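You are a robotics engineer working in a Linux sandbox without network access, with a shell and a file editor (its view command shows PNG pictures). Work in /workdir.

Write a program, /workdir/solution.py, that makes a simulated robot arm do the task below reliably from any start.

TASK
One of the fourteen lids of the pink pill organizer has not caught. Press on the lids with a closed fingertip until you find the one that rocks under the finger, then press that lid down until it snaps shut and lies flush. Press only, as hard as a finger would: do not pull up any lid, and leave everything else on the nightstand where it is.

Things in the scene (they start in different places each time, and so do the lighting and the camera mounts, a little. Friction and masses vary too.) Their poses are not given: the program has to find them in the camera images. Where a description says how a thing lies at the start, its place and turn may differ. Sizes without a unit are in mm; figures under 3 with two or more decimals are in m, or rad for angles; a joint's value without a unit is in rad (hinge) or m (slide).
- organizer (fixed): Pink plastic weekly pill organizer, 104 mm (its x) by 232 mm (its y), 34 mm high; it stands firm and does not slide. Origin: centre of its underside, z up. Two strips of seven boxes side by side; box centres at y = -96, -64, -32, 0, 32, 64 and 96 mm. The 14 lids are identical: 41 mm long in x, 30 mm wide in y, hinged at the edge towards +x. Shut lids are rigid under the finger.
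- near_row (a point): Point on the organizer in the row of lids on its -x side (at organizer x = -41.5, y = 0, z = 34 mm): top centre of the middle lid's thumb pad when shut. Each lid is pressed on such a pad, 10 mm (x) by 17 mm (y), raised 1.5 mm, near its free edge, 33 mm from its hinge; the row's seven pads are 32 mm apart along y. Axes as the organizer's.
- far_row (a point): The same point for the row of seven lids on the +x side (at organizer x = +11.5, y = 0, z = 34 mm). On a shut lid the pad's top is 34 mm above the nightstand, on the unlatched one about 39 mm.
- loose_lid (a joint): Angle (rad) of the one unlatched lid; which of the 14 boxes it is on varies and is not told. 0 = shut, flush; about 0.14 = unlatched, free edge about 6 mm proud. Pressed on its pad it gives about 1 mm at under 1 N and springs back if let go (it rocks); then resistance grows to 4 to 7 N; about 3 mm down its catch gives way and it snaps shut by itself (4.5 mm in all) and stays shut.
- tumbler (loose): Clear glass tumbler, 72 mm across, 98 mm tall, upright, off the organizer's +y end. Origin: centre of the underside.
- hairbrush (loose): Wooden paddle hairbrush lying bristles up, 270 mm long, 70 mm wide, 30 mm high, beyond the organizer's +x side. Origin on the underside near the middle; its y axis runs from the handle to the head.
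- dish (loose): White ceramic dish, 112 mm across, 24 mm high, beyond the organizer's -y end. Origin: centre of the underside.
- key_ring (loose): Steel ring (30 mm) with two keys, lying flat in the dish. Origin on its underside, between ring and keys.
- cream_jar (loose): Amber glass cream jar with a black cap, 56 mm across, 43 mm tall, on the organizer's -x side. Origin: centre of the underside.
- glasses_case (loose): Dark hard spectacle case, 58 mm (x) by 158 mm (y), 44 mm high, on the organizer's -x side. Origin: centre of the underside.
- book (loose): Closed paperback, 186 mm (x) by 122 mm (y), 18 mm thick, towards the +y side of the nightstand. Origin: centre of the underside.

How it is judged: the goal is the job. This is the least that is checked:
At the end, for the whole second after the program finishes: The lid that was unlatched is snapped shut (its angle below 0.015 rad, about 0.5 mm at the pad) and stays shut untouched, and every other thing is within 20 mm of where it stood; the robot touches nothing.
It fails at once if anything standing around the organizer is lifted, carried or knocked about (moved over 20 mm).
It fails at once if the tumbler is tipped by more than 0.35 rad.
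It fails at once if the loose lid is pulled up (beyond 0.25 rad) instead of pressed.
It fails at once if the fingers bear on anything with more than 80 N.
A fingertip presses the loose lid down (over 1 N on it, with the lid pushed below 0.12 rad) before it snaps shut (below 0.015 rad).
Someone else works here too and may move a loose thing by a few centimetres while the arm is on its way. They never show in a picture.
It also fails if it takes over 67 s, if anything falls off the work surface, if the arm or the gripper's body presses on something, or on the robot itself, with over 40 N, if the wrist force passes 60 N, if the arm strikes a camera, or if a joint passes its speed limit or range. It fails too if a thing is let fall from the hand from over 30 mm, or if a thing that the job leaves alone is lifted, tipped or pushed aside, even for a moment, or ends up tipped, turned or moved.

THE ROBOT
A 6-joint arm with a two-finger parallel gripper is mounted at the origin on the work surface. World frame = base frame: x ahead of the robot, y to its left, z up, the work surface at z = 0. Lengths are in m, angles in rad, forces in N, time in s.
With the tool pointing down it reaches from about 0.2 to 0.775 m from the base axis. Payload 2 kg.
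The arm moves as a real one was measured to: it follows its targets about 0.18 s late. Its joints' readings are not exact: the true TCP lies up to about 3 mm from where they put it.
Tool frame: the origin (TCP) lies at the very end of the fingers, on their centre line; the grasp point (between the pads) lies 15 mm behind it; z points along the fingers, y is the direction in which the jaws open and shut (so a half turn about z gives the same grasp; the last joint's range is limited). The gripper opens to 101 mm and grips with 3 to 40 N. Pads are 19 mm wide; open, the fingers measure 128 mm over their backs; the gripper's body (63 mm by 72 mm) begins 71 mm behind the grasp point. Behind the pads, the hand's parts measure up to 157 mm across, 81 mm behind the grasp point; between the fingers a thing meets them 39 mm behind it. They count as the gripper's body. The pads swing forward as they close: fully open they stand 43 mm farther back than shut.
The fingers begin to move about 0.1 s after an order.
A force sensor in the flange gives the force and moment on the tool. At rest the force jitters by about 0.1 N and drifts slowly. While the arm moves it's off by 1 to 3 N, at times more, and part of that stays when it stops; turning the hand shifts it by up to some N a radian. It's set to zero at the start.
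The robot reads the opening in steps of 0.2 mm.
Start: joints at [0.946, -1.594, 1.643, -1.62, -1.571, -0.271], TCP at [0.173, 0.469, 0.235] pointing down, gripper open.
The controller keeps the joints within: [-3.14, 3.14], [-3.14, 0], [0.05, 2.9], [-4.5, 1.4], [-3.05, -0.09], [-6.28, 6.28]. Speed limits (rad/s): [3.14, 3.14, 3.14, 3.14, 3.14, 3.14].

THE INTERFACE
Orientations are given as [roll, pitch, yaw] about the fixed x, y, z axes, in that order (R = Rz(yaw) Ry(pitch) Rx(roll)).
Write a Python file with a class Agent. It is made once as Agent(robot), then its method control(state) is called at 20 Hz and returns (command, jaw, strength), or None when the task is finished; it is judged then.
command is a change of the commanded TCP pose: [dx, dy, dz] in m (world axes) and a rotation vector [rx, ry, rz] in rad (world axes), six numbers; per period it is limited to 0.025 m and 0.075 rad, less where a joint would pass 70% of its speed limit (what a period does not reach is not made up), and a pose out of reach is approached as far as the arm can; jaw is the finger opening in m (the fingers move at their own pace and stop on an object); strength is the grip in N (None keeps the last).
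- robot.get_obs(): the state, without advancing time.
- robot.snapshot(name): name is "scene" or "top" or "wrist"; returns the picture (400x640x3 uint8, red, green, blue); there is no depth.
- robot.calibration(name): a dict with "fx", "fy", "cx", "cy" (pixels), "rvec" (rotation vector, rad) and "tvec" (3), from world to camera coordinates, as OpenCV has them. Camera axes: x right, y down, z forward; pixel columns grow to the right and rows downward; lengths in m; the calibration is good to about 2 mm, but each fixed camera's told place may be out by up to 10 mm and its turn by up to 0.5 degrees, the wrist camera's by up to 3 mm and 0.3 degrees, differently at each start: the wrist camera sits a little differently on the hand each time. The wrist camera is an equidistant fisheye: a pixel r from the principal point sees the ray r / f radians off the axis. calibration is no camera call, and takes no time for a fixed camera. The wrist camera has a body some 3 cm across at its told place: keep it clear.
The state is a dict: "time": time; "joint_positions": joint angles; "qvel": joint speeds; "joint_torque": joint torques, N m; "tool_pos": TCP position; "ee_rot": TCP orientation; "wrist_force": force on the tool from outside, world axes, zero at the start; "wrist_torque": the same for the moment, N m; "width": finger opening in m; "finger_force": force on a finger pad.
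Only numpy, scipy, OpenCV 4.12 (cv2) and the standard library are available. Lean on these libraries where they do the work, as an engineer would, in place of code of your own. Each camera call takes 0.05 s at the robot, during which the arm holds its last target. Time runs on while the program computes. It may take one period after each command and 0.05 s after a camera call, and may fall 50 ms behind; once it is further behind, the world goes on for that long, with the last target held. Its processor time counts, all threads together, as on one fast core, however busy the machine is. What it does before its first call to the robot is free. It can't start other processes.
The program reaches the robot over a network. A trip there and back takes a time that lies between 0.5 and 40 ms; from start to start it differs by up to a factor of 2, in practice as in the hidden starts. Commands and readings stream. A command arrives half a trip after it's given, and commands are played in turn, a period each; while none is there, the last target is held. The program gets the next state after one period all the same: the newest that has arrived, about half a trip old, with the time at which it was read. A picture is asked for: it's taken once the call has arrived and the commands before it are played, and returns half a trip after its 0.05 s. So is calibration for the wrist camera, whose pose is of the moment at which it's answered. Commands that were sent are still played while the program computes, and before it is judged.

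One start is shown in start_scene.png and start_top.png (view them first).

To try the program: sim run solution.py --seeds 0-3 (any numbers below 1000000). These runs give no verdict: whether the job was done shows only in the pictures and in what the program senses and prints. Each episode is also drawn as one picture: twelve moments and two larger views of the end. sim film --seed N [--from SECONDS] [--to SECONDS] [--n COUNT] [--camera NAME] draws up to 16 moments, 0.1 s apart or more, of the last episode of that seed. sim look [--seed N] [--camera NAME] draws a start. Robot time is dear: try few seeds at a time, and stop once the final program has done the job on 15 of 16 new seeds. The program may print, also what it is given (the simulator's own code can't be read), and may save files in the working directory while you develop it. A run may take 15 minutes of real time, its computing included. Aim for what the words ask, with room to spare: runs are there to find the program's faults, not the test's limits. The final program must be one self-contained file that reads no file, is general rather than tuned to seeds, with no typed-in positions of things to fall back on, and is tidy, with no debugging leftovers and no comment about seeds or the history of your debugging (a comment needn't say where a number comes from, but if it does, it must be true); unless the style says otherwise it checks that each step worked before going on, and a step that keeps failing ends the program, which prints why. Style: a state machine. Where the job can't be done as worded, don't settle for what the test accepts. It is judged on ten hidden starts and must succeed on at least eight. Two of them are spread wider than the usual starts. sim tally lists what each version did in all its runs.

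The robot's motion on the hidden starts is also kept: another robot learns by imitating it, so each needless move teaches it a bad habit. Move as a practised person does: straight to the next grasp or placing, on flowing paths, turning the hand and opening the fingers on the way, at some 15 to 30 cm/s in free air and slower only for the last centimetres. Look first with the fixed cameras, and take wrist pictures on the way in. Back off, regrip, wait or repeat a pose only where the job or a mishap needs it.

View /workdir/start_scene.png

View /workdir/start_top.png

```bash
cd /workdir; ls -la; sim --help; sim run --help; sim look --help; sim film --help; nproc; python3 -c "import cv2, scipy; print(cv2.__version__, scipy.__version__)"
```

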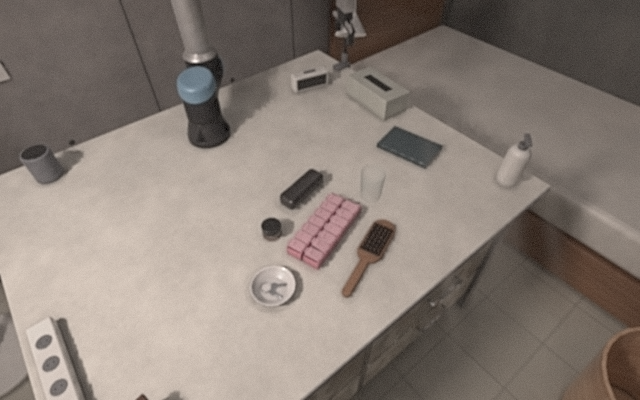

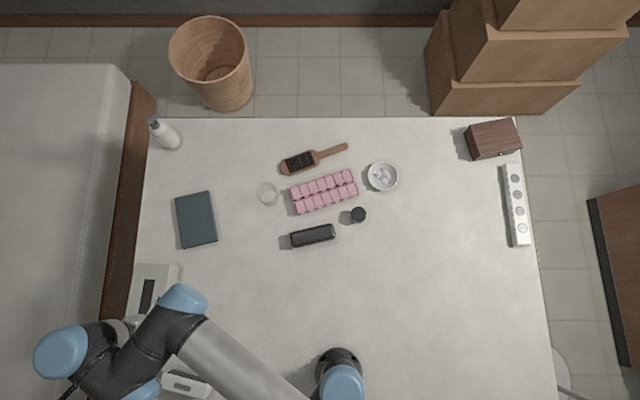

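```text
total 680
drwxr-xr-x  3 agent agent   4096 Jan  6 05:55 .
drwxr-xr-x 23 root  root    4096 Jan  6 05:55 ..
drwxr-xr-x  2 agent agent   4096 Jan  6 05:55 pics
-rw-r--r--  1 agent agent 359515 Jan  1  1970 start_scene.png
-rw-r--r--  1 agent agent 323082 Jan  1  1970 start_top.png
usage: sim [-h] {run,look,film,tally} ...

positional arguments:
  {run,look,film,tally}

options:
  -h, --help            show this help message and exit
usage: sim run [-h] [--seeds SEEDS] [--film] program

positional arguments:
  program

options:
  -h, --help     show this help message and exit
  --seeds SEEDS
  --film
usage: sim look [-h] [--seed SEED] [--camera CAMERA]

options:
  -h, --help       show this help message and exit
  --seed SEED
  --camera CAMERA
usage: sim film [-h] [--seed SEED] [--from START] [--to STOP] [--n N]
                [--camera CAMERA]

options:
  -h, --help       show this help message and exit
  --seed SEED
  --from START
  --to STOP
  --n N
  --camera CAMERA
4
4.12.0 1.16.1
```

```bash
cd /workdir; ls pics; sim look --seed 1 --camera wrist; sim look --seed 1; sim look --seed 2;  sim tally; ls pics
```

```text
picture: /workdir/pics/look_1.png
picture: /workdir/pics/look_2.png
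picture: /workdir/pics/look_3.png
no runs yet
look_1.png
look_2.png
look_3.png
```

View /workdir/pics/look_1.png

View /workdir/pics/look_2.png

View /workdir/pics/look_3.png

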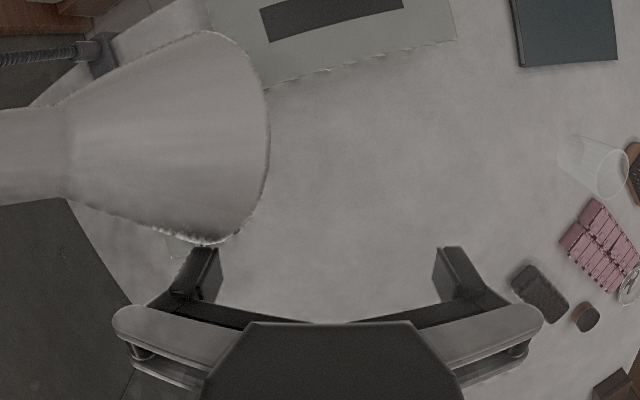

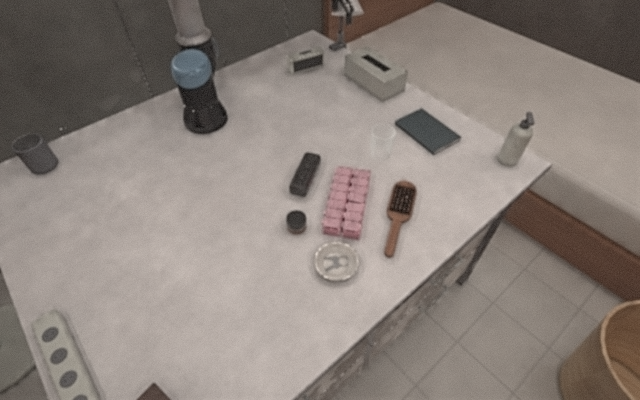

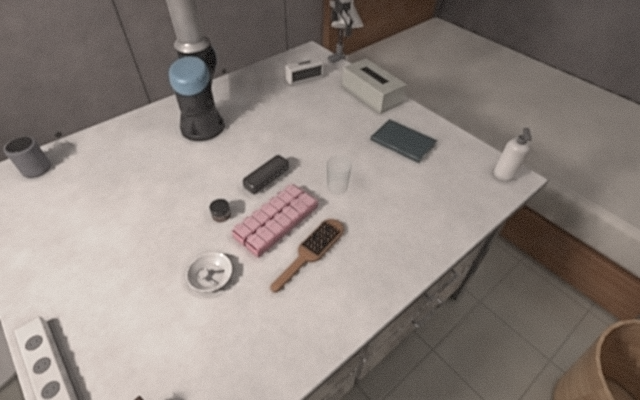

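```bash
cd /workdir; mkdir -p data; cat > probe0.py <<'E'
import numpy as np, cv2, pickle, time, os
class Agent:
    def __init__(s, robot):
        s.r=robot
    def control(s, st):
        d={'st':st}
        for n in ('top','scene','wrist'):
            d[n]=(s.r.snapshot(n), s.r.calibration(n))
        print(st); 
        for n in ('top','scene','wrist'):
            c=d[n][1]; R=cv2.Rodrigues(np.array(c['rvec'],float))[0]
            print(n,c,-R.T@np.array(c['tvec']), R)
        k=len([f for f in os.listdir('/workdir/data') if f.startswith('s_')])
        pickle.dump(d,open(f'/workdir/data/s_{k}.pkl','wb'))
        return None
E
sim run probe0.py --seeds 0-1; ls data
```

```text
seed 0: ran (1.54 s)
  peaks (forces smoothed over 0.04 s; joint_speed as a share of its limit): {'wrist_N': 0.04, 'joint_speed': 0.0}
  printed:
    {'time': 0.0, 'joint_positions': array([ 0.945696, -1.5939  ,  1.643412, -1.6203  , -1.5708  , -0.27132 ]), 'qvel': array([ 0.00187351, -0.00088654, -0.00325733, -0.00046422, -0.00269805,
           -0.0002443 ]), 'joint_torque': array([ 1.30669104e-02, -2.15715439e+01, -2.25108260e+01, -2.41738527e+00,
           -1.37219433e-02,  6.52841003e-03]), 'tool_pos': array([0.17321956, 0.46902478, 0.23498797]), 'ee_rot': array([3.14159135e+00, 9.00661524e-06, 1.21701600e+00]), 'wrist_force': array([0., 0., 0.]), 'wrist_torque': array([-3.16337642e-05, -4.45097168e-04,  2.69243906e-04]), 'finger_force': 0.0, 'width': 0.10089000000000001}
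    top {'fx': 337.6527167231487, 'fy': 337.6527167231487, 'cx': 321.09152727522496, 'cy': 200.94358669030086, 'rvec': array([ 2.12725678, -2.08654227,  0.2315765 ]), 'tvec': array([0.03689043, 0.53820357, 1.10208221])} [0.28669963 0.04632987 1.19216863] [[ 1.89563011e-02 -9.99814694e-01  3.35194967e-03]
     [-9.76218273e-01 -1.92328552e-02 -2.15935132e-01]
     [ 2.15959586e-01  8.21096871e-04 -9.76401958e-01]]
    scene {'fx': 388.62977063291754, 'fy': 388.62977063291754, 'cx': 316.34872408549575, 'cy': 197.04621743677913, 'rvec': array([ 2.19957233,  1.0566166 , -0.4037051 ]), 'tvec': array([-0.36612047, -0.2495082 ,  1.39416583])} [ 1.10364064 -0.42395508  0.8615314 ] [[ 0.626703    0.77923806  0.0056034 ]
     [ 0.576976   -0.45917634 -0.67546709]
     [-0.52377671  0.42655027 -0.73736885]]
    wrist {'fx': 339.07367457193016, 'fy': 339.07367457193016, 'cx': 322.78289628337166, 'cy': 195.86813573500308, 'rvec': array([-2.70055624,  0.48342848,  0.09789867]), 'tvec': array([0.00326574, 0.38148612, 0.60624683])} [0.20083481 0.55322249 0.40827418] [[ 9.37938596e-01 -3.46800945e-01  5.42823853e-04]
     [-3.19265739e-01 -8.62855060e-01  3.91855244e-01]
     [-1.35427391e-01 -3.67709463e-01 -9.20026724e-01]]
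seed 1: ran (1.56 s)
  peaks (forces smoothed over 0.04 s; joint_speed as a share of its limit): {'wrist_N': 0.04, 'joint_speed': 0.0}
  printed:
    {'time': 0.0, 'joint_positions': array([ 0.945696, -1.5939  ,  1.6434  , -1.6203  , -1.5708  , -0.271296]), 'qvel': array([-5.81316496e-05,  4.75132547e-04, -2.84534894e-03,  5.82073088e-04,
            2.67710092e-03,  2.19298354e-03]), 'joint_torque': array([ 1.65786927e-02, -2.15927796e+01, -2.25028109e+01, -2.41498030e+00,
            4.17331782e-03,  1.51313163e-02]), 'tool_pos': array([0.17322204, 0.46902822, 0.23499387]), 'ee_rot': array([ 3.14158813e+00, -2.55450898e-06,  1.21699200e+00]), 'wrist_force': array([0., 0., 0.]), 'wrist_torque': array([0.00515893, 0.00343909, 0.00194394]), 'finger_force': 0.0, 'width': 0.10089000000000001}
    top {'fx': 337.6527167231487, 'fy': 337.6527167231487, 'cx': 321.09152727522496, 'cy': 200.94358669030086, 'rvec': array([ 1.98549226, -2.21991704,  0.24745646]), 'tvec': array([0.10373254, 0.52660746, 1.08009416])} [0.28111209 0.06851578 1.17088037] [[-0.11070696 -0.9938456  -0.00385809]
     [-0.96860052  0.10876274 -0.22357033]
     [ 0.22261401 -0.02101384 -0.97468016]]
    scene {'fx': 388.62977063291754, 'fy': 388.62977063291754, 'cx': 316.34872408549575, 'cy': 197.04621743677913, 'rvec': array([ 2.25416388,  1.03758136, -0.3921991 ]), 'tvec': array([-0.39027925, -0.27780284,  1.36220507])} [ 1.08952194 -0.40203862  0.8581386 ] [[ 0.64746133  0.76202964 -0.01022997]
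     [ 0.57826343 -0.49997849 -0.64469599]
     [-0.49639221  0.41150011 -0.76437061]]
    wrist {'fx': 339.07367457193016, 'fy': 339.07367457193016, 'cx': 322.78289628337166, 'cy': 195.86813573500308, 'rvec': array([-2.70055633,  0.48342851,  0.09789854]), 'tvec': array([0.00326651, 0.38148693, 0.60624435])} [0.20083396 0.55322251 0.40827164] [[ 9.37938598e-01 -3.46800939e-01  5.42898548e-04]
     [-3.19265774e-01 -8.62855089e-01  3.91855152e-01]
     [-1.35427292e-01 -3.67709401e-01 -9.20026763e-01]]
2 run
s_0.pkl
s_1.pkl
```

```bash
cd /workdir; cat > v0.py <<'E'
import pickle,cv2,numpy as np
rows=[]
for k in (0,1):
    d=pickle.load(open(f'data/s_{k}.pkl','rb'))
    r=[]
    for n in ('top','scene'):
        im=d[n][0]; lab=cv2.cvtColor(im,cv2.COLOR_RGB2LAB).astype(int)
        hsv=cv2.cvtColor(cv2.GaussianBlur(im,(3,3),0),cv2.COLOR_RGB2HSV)
        m=((lab[...,1]-128>10)&(lab[...,2]-128<(lab[...,1]-128)*0.6)).astype(np.uint8)
        n_,l,s,c=cv2.connectedComponentsWithStats(m); i=1+s[1:,4].argmax(); print(np.sort(s[1:,4])[-4:], lab[l==i].mean(0))
        x,y=c[i].astype(int)
        r.append(cv2.resize(im[y-50:y+50,x-60:x+60,::-1],None,fx=5,fy=5,interpolation=cv2.INTER_CUBIC))
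    rows.append(np.hstack(r))
cv2.imwrite('pics/v.png',np.vstack(rows))
E
python3 v0.py
```

View /workdir/pics/v.png

```text
[1615] [153.27739938 140.41114551 129.99814241]
[2474] [146.41673403 142.88156831 131.99555376]
[1461] [146.39561944 140.07255305 128.80219028]
[3555] [162.5583685  144.26638537 132.67257384]
```

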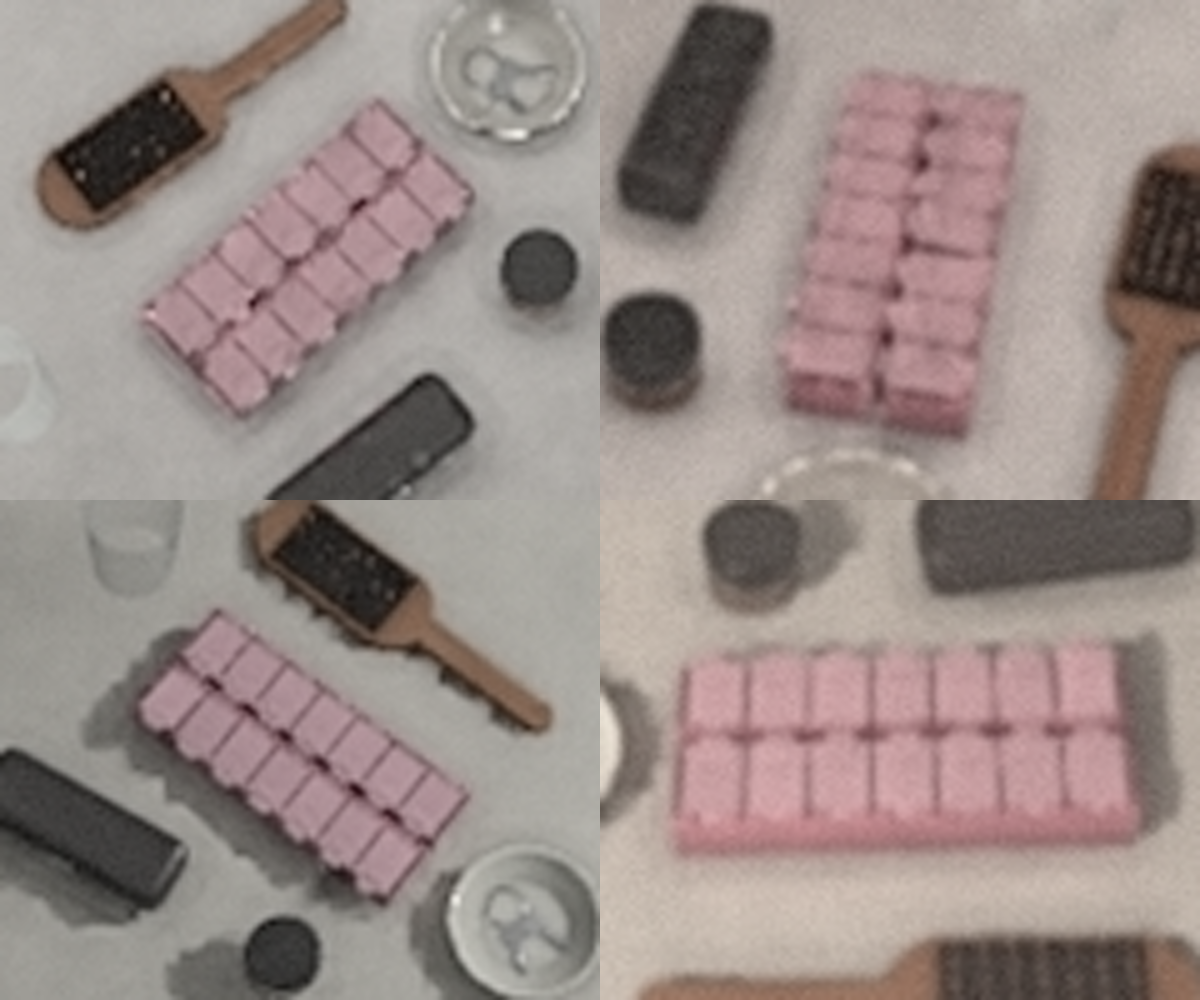

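```bash
cd /workdir; cat > probe1.py <<'E'
import numpy as np, cv2, pickle, time, os
from scipy.spatial.transform import Rotation as Ro
def pink(im):
    lab=cv2.cvtColor(cv2.GaussianBlur(im,(3,3),0),cv2.COLOR_RGB2LAB).astype(int)
    a=lab[...,1]-128;b=lab[...,2]-128
    m=((a>7)&(b<a*0.6)).astype(np.uint8)
    n_,l,s,c=cv2.connectedComponentsWithStats(m); i=1+s[1:,4].argmax()
    return l==i
class Agent:
    def __init__(s, robot):
        s.r=robot; s.g=None; s.log=[]; s.pics=[]
    def control(s, st):
        s.st=st
        if s.g is None: s.g=s.run()
        try:
            c=next(s.g); s.log.append((st,s.p.copy(),s.yaw)); return c
        except StopIteration:
            pickle.dump((s.org,s.pics,s.log),open(f'/workdir/data/p_{int(abs(s.org[0]*1e4))}.pkl','wb')); print(s.org)
            return None
    def go(s,p,yaw,T):
        p0=s.p.copy();y0=s.yaw;n=int(T*20)
        for i in range(1,n+1):
            u=i/n;u=u*u*(3-2*u)
            q=p0+(p-p0)*u;y=y0+(yaw-y0)*u
            c=np.r_[q-s.p,0,0,y-s.yaw];s.p=q;s.yaw=y
            yield c,0.0,20
    def snap(s,n='wrist'):
        im=s.r.snapshot(n);c=s.r.calibration(n);s.pics.append((n,im,c,s.r.get_obs()));return im,c
    def run(s):
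        s.p=s.st['tool_pos'].copy();s.yaw=s.st['ee_rot'][2]
        im,c=s.snap('top'); s.snap('scene')
        v,u=np.nonzero(pink(im));R=cv2.Rodrigues(c['rvec'])[0];C=-R.T@c['tvec']
        d=np.c_[(u-c['cx'])/c['fx'],(v-c['cy'])/c['fy'],np.ones(len(u))]@R
        P=(C+d*((0.03-C[2])/d[:,2:]))[:,:2];o=P.mean(0);w,V=np.linalg.eigh(np.cov(P.T));ey=V[:,1]*np.sign(V[1,1])
        th=np.arctan2(ey[1],ey[0])-np.pi/2;s.org=np.r_[o,th]
        W=lambda x,y,z:np.r_[o+x*np.array([ey[1],-ey[0]])+y*ey,z]
        for p,yaw,T in [(W(-.13,.08,.18),th+np.pi/2,2),(W(-.09,0,.14),th+np.pi/2,1),(W(-.015,-.02,.11),th+np.pi/2,1),(W(-.07,0,.12),th+np.pi,2),(W(-.0415,0,.07),th+np.pi,1),(W(-.0415,0,.07),th+np.pi/2,2)]:
            yield from s.go(p,yaw,T); yield from s.go(p,yaw,.4); s.snap()
        yield from s.go(W(-.0415,0,.046),s.yaw,.6);yield from s.go(s.p,s.yaw,.4)
        f0=s.st['wrist_force'][2]
        while s.st['wrist_force'][2]-f0<3 and s.p[2]>.028:
            s.p[2]-=.0002; yield np.r_[0,0,-.0002,0,0,0],0,20
        yield from s.go(s.p,s.yaw,.5); s.snap()
        yield from s.go(s.p+[0,0,.03],s.yaw,.6)
E
sim run probe1.py --seeds 0-2; ls data
```

```text
seed 0: ran (18.54 s, 0.07 s of it while the program computed)
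  peaks (forces smoothed over 0.04 s; joint_speed as a share of its limit): {'wrist_N': 33.25, 'joint_speed': 0.37}
  printed:
    [ 0.65443094 -0.06846202 -0.64886676]
seed 1: ran (18.69 s, 0.06 s of it while the program computed)
  peaks (forces smoothed over 0.04 s; joint_speed as a share of its limit): {'wrist_N': 30.93, 'joint_speed': 0.49}
  printed:
    [0.59051999 0.12351817 0.65344003]
seed 2: ran (18.6 s, 0.07 s of it while the program computed)
  peaks (forces smoothed over 0.04 s; joint_speed as a share of its limit): {'wrist_N': 28.61, 'joint_speed': 0.46}
  printed:
    [ 0.50584886 -0.04401987  0.14321148]
seed 0 drawn, picture: /workdir/pics/film_5_0.png
seed 1 drawn, picture: /workdir/pics/film_5_1.png
seed 2 drawn, picture: /workdir/pics/film_5_2.png
3 run
p_5058.pkl
p_5905.pkl
p_6544.pkl
s_0.pkl
s_1.pkl
```

```bash
cd /workdir; cat > v1.py <<'E'
import pickle,cv2,numpy as np,glob
for f in sorted(glob.glob('data/p_*')):
    org,pics,log=pickle.load(open(f,'rb'))
    w=[p[1][...,::-1] for p in pics if p[0]=='wrist'][:6]
    cv2.imwrite('pics/'+f[5:-4]+'.png',np.vstack([np.hstack(w[i:i+2]) for i in (0,2,4)]))
    print(f)
    if '5058' in f:
      for st,p,y in log[-75:]: print(round(st['time'],2),np.round(p[2]*1e3,2),np.round(st['tool_pos']*1e3,2),np.round(st['wrist_force'],2),np.round(st['wrist_torque'],3),st['width'])
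E
python3 v1.py
```

View /workdir/pics/p_5058.png

View /workdir/pics/p_5905.png

View /workdir/pics/film_5_0.png

```text
data/p_5058.pkl
13.44 44.6 [464.78 -49.94  45.52] [0.12 0.21 0.17] [ 0.001 -0.013  0.011] -0.0
13.49 44.4 [464.77 -49.94  45.33] [0.05 0.43 0.29] [ 0.001 -0.019  0.006] -0.0
13.54 44.2 [464.78 -49.94  45.15] [-0.4   0.51  0.35] [ 0.001 -0.02   0.006] -0.0
13.59 44.0 [464.77 -49.95  44.95] [-0.31  0.2   0.02] [ 0.002 -0.01   0.008] -0.0
13.64 43.8 [464.78 -49.94  44.76] [0.6  0.76 0.11] [ 0.    -0.011  0.014] -0.0
13.69 43.6 [464.78 -49.94  44.56] [0.73 0.72 0.  ] [-0.006 -0.     0.011] -0.0
13.74 43.4 [464.78 -49.94  44.36] [ 0.54  0.62 -0.39] [ 0.001 -0.006  0.013] -0.0
13.79 43.2 [464.78 -49.94  44.16] [ 0.79  0.41 -0.41] [-0.007  0.003  0.013] -0.0
13.84 43.0 [464.78 -49.93  43.96] [ 1.01  0.46 -0.32] [ 0.004 -0.     0.008] -0.0
13.89 42.8 [464.78 -49.94  43.76] [ 0.83  0.55 -0.13] [-0.    -0.007  0.009] -0.0
13.94 42.6 [464.78 -49.94  43.55] [ 1.02  0.63 -0.41] [ 0.001 -0.001  0.011] -0.0
13.99 42.4 [464.77 -49.94  43.35] [ 0.72  0.9  -0.42] [-0.001 -0.002  0.01 ] -0.0
14.04 42.2 [464.78 -49.94  43.16] [ 0.61  0.89 -0.5 ] [0.001 0.006 0.014] -0.0
14.09 42.0 [464.78 -49.94  42.96] [ 0.86  0.62 -0.29] [-0.003 -0.     0.011] -0.0
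14.14 41.8 [464.78 -49.94  42.77] [0.95 0.98 0.08] [-0.003 -0.006  0.003] -0.0
14.19 41.6 [464.77 -49.94  42.55] [ 0.87  0.79 -0.02] [-0.001 -0.004  0.012] -0.0
14.24 41.4 [464.77 -49.94  42.35] [ 0.87  0.96 -0.35] [0.001 0.004 0.011] -0.0
14.29 41.2 [464.78 -49.94  42.16] [ 0.7   0.91 -0.56] [-0.009  0.001  0.012] -0.0
14.34 41.0 [464.78 -49.94  41.96] [ 0.86  1.36 -0.51] [ 0.003 -0.002  0.023] -0.0
14.39 40.8 [464.78 -49.94  41.76] [0.82 0.87 0.1 ] [-0.    -0.01   0.015] -0.0
14.44 40.6 [464.77 -49.93  41.56] [0.78 1.01 0.16] [-0.005 -0.008  0.013] -0.0
14.49 40.4 [464.78 -49.95  41.36] [1.01 0.87 0.06] [-0.002 -0.01   0.009] -0.0
14.54 40.2 [464.78 -49.94  41.16] [ 0.38  0.89 -0.14] [-0.005 -0.007  0.016] -0.0
14.59 40.0 [464.78 -49.94  40.96] [0.71 1.45 0.26] [-0.001 -0.007  0.022] -0.0
14.64 39.8 [464.77 -49.94  40.76] [0.92 1.43 0.19] [ 0.007 -0.007  0.015] -0.0
14.69 39.6 [464.77 -49.94  40.56] [ 0.98  1.05 -0.03] [ 0.001 -0.007  0.019] -0.0
14.74 39.4 [464.77 -49.94  40.36] [ 0.89  1.11 -0.04] [-0.005  0.     0.016] -0.0
14.79 39.2 [464.78 -49.94  40.16] [ 0.4   0.86 -0.22] [-0.005 -0.011  0.017] -0.0
14.84 39.0 [464.78 -49.94  39.96] [ 0.45  0.77 -0.34] [-0.004 -0.002  0.012] -0.0
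14.89 38.8 [464.77 -49.94  39.75] [ 0.52  1.09 -0.1 ] [-0.001 -0.01   0.012] -0.0
14.94 38.6 [464.77 -49.93  39.56] [ 0.63  0.83 -0.24] [0.    0.001 0.012] -0.0
14.99 38.4 [464.77 -49.94  39.35] [0.31 1.08 0.04] [-0.002 -0.005  0.016] -0.0
15.04 38.2 [464.78 -49.94  39.16] [0.17 1.17 0.19] [-0.003 -0.012  0.023] -0.0
15.09 38.0 [464.77 -49.93  38.96] [-0.35  1.58  0.09] [-0.006 -0.01   0.026] -0.0
15.14 37.8 [464.78 -49.94  38.76] [0.07 1.31 0.26] [-0.007 -0.019  0.018] -0.0
15.19 37.6 [464.78 -49.93  38.56] [-0.33  1.17  0.13] [ 0.005 -0.016  0.02 ] -0.0
15.24 37.4 [464.77 -49.94  38.35] [-0.03  1.16  0.24] [-0.002 -0.016  0.015] -0.0
15.29 37.2 [464.77 -49.93  38.16] [0.   1.06 0.21] [-0.002 -0.009  0.018] -0.0
15.34 37.0 [464.77 -49.93  37.96] [0.29 1.35 0.21] [-0.005 -0.014  0.025] -0.0
15.39 36.8 [464.78 -49.94  37.76] [0.39 1.2  0.51] [-0.002 -0.01   0.019] -0.0
15.44 36.6 [464.78 -49.95  37.56] [0.63 1.36 0.69] [-0.    -0.021  0.017] -0.0
15.49 36.4 [464.77 -49.94  37.36] [0.33 1.42 1.17] [-0.008 -0.025  0.016] -0.0
15.54 36.2 [464.78 -49.94  37.16] [0.02 1.41 0.81] [-0.003 -0.024  0.023] -0.0
15.59 36.0 [464.78 -49.94  36.96] [-0.01  1.42  0.92] [-0.003 -0.02   0.023] -0.0
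15.64 35.8 [464.77 -49.94  36.76] [0.04 1.35 0.9 ] [-0.004 -0.016  0.025] -0.0
15.69 35.6 [464.78 -49.94  36.57] [0.23 1.28 0.72] [-0.002 -0.023  0.026] -0.0
15.74 35.4 [464.77 -49.93  36.36] [0.14 1.14 0.54] [-0.001 -0.019  0.022] -0.0
15.79 35.2 [464.77 -49.94  36.17] [-0.22  1.24  0.61] [-0.009 -0.021  0.016] -0.0
15.84 35.0 [464.77 -49.94  35.96] [-0.15  1.44  0.48] [-0.006 -0.016  0.024] -0.0
15.89 34.8 [464.77 -49.94  35.76] [0.04 1.62 0.66] [-0.012 -0.018  0.023] -0.0
15.94 34.6 [464.79 -49.94  35.57] [0.01 1.69 0.72] [-0.008 -0.023  0.023] -0.0
15.99 34.4 [464.77 -49.94  35.36] [-0.13  1.31  1.05] [-0.001 -0.024  0.015] -0.0
16.04 34.2 [464.78 -49.94  35.16] [-0.27  1.28  1.11] [ 0.    -0.038  0.017] -0.0
16.09 34.2 [464.79 -49.95  34.98] [-0.85  1.8   3.88] [0.091 0.209 0.027] 0.0
16.14 34.2 [464.84 -49.95  34.91] [-2.91  2.59  8.82] [0.407 0.938 0.015] 0.0
16.19 34.2 [464.89 -49.96  34.87] [-4.    3.25 12.38] [0.589 1.418 0.007] 0.0
16.24 34.2 [464.92 -49.96  34.85] [-4.57  3.2  13.78] [ 7.010e-01  1.615e+00 -1.000e-03] 0.0
16.29 34.2 [464.95 -49.96  34.82] [-5.12  3.47 15.04] [ 0.774  1.826 -0.003] 0.00019
16.34 34.2 [464.96 -49.96  34.82] [-5.55  3.41 15.73] [ 0.805  1.938 -0.004] 0.00019
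16.39 34.2 [464.97 -49.96  34.83] [-5.61  3.48 16.15] [ 8.290e-01  1.989e+00 -1.000e-03] 0.00019
16.44 34.2 [464.97 -49.96  34.82] [-5.67  3.71 16.08] [ 8.350e-01  2.027e+00 -1.000e-03] 0.00019
16.49 34.2 [464.98 -49.96  34.82] [-5.72  3.74 16.25] [ 0.84   2.048 -0.004] 0.00019
16.54 34.2 [464.97 -49.96  34.82] [-5.82  3.63 16.43] [ 0.846  2.059 -0.003] 0.00019
16.59 34.79 [464.98 -49.96  34.82] [-5.63  3.74 16.5 ] [ 0.851  2.061 -0.008] 0.00019
16.73 36.42 [464.98 -49.96  34.83] [-5.63  3.7  16.52] [ 8.46e-01  2.07e+00 -2.00e-03] 0.00019
16.78 38.89 [464.97 -49.96  34.84] [-5.17  3.25 14.5 ] [0.755 1.84  0.002] 0.00019
16.83 41.98 [464.88 -49.94  34.95] [-2.01  2.06  5.57] [0.325 0.795 0.018] 0.00019
16.88 45.48 [464.77 -49.92  35.33] [0.04 0.69 0.42] [ 0.004 -0.022  0.011] 0.0
16.93 49.2 [464.7  -49.9   36.46] [-0.18  0.35  0.49] [ 0.006 -0.022  0.008] -0.0
16.98 52.92 [464.69 -49.91  38.32] [ 0.73  0.64 -1.55] [-0.001  0.002  0.013] -0.0
17.03 56.42 [464.7  -49.91  40.78] [ 0.71  0.3  -1.75] [0.004 0.004 0.012] -0.0
17.08 59.51 [464.74 -49.92  43.72] [ 0.33  1.69 -0.35] [-0.004 -0.005  0.014] -0.0
17.13 61.98 [464.78 -49.95  46.96] [-0.15  0.62 -1.34] [0.001 0.    0.002] -0.0
17.18 63.61 [464.81 -49.95  50.32] [-0.58  0.43 -0.8 ] [-0.001 -0.002  0.01 ] -0.0
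17.23 64.2 [464.84 -49.97  53.61] [ 0.54  1.36 -0.67] [-0.011  0.     0.015] -0.0
data/p_5905.pkl
data/p_6544.pkl
```

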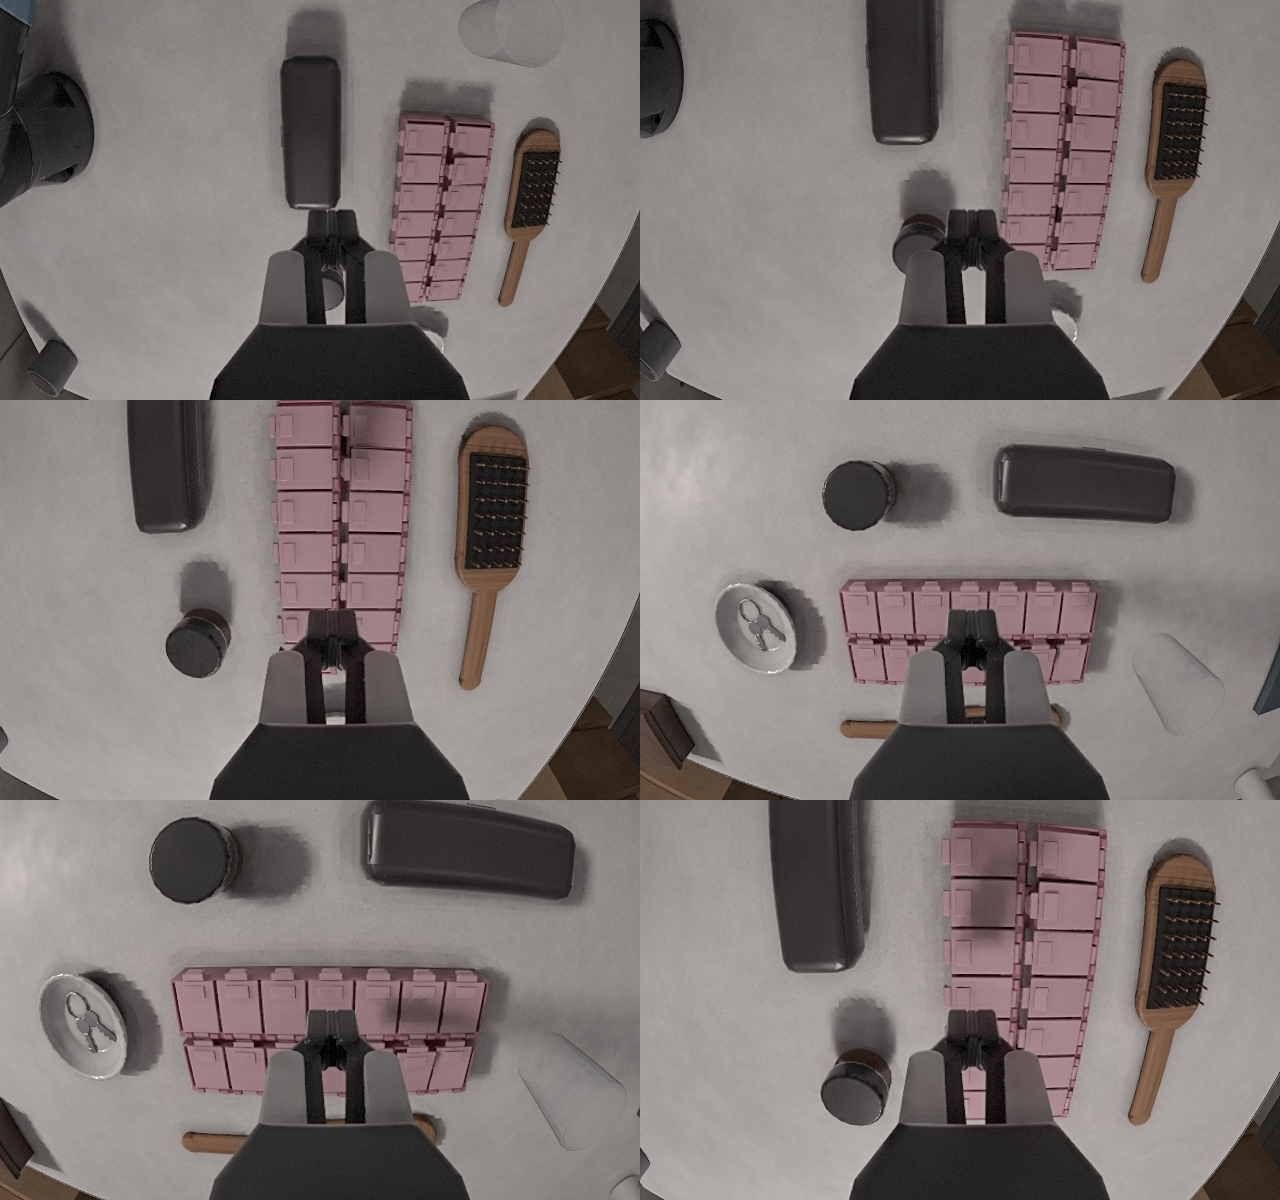

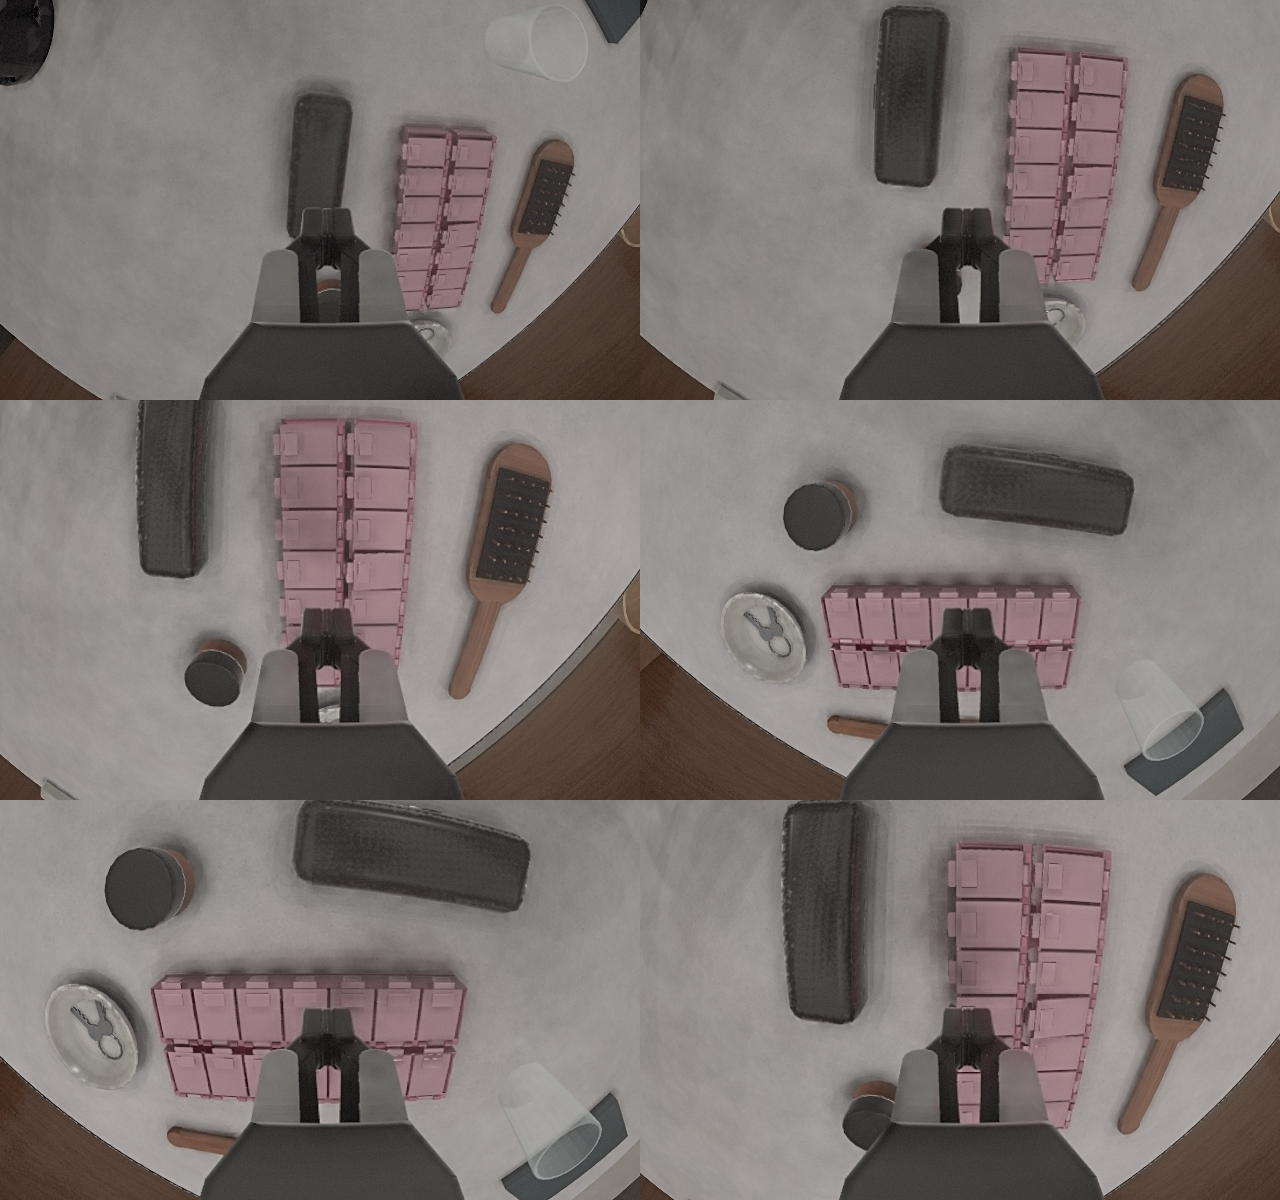

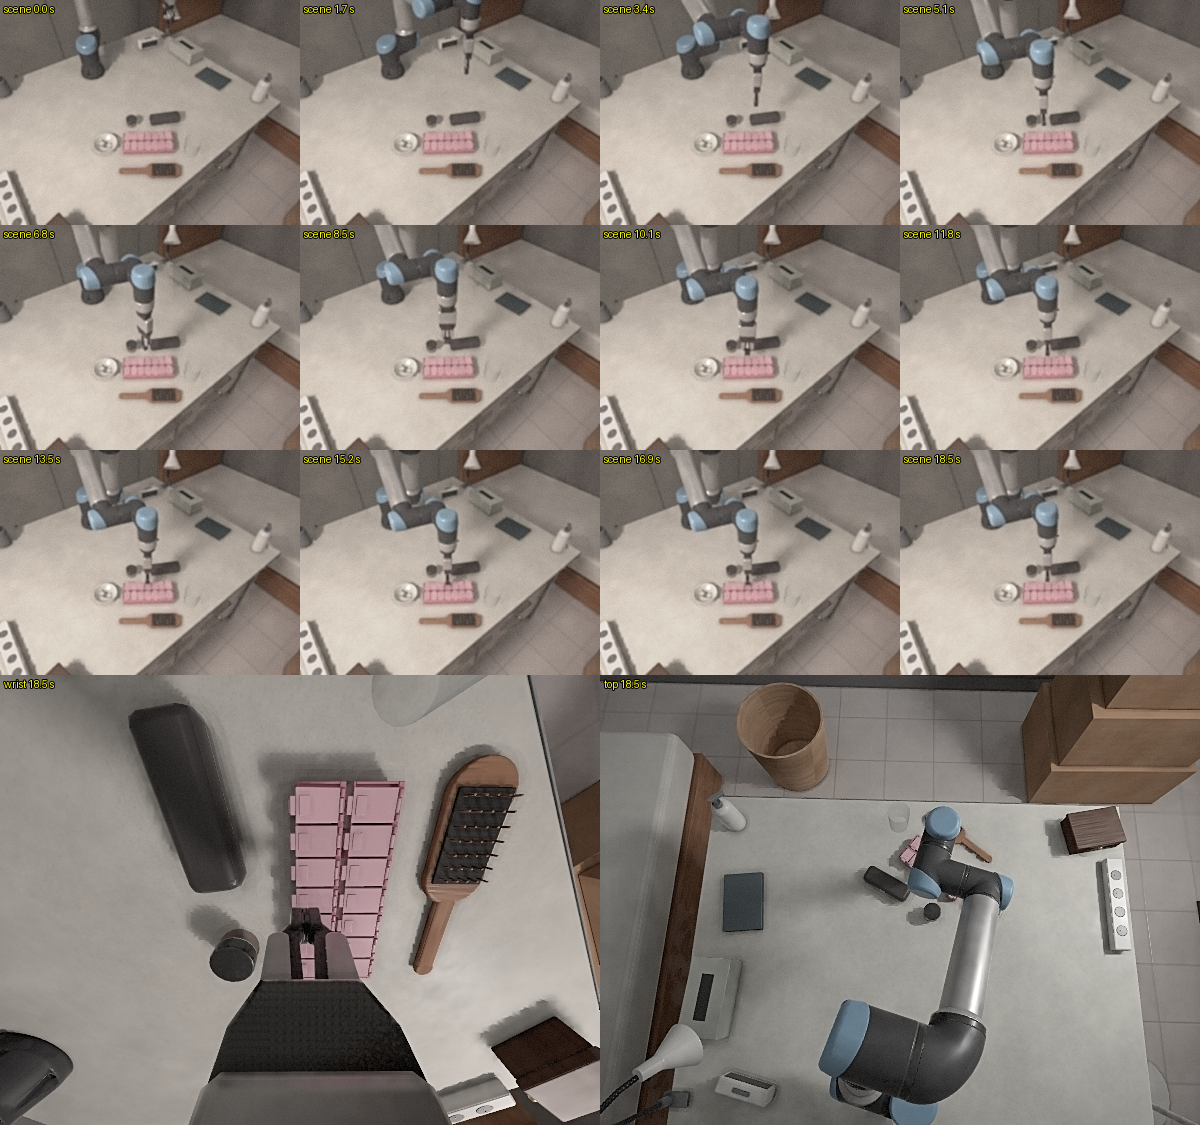

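```bash
cd /workdir; cat > v2.py <<'E'
import pickle,cv2,numpy as np,glob
def proj(c,P):
    R=cv2.Rodrigues(c['rvec'])[0];Q=P@R.T+c['tvec'];r=np.hypot(Q[...,0],Q[...,1]);k=np.arctan2(r,Q[...,2])/r
    return (c['cx']+c['fx']*k*Q[...,0]).astype(np.float32),(c['cy']+c['fy']*k*Q[...,1]).astype(np.float32)
rows=[]
for f in sorted(glob.glob('data/p_*')):
    org,pics,log=pickle.load(open(f,'rb'))
    X,Y=np.meshgrid(np.arange(-70,70,.333)*1e-3,np.arange(130,-130,-.333)*1e-3)
    c_,s_=np.cos(org[2]),np.sin(org[2])
    P=np.dstack([org[0]+c_*X-s_*Y,org[1]+s_*X+c_*Y,X*0+.0325])
    w=[p for p in pics if p[0]=='wrist']
    rows.append(np.hstack([cv2.remap(w[i][1][...,::-1],*proj(w[i][2],P),cv2.INTER_CUBIC) for i in (0,1,4,5)]))
    cv2.imwrite('pics/r'+f[5:-4]+'.png',cv2.convertScaleAbs(rows[-1],alpha=1.5))
E
python3 v2.py
```

View /workdir/pics/rp_5058.png

View /workdir/pics/rp_6544.png

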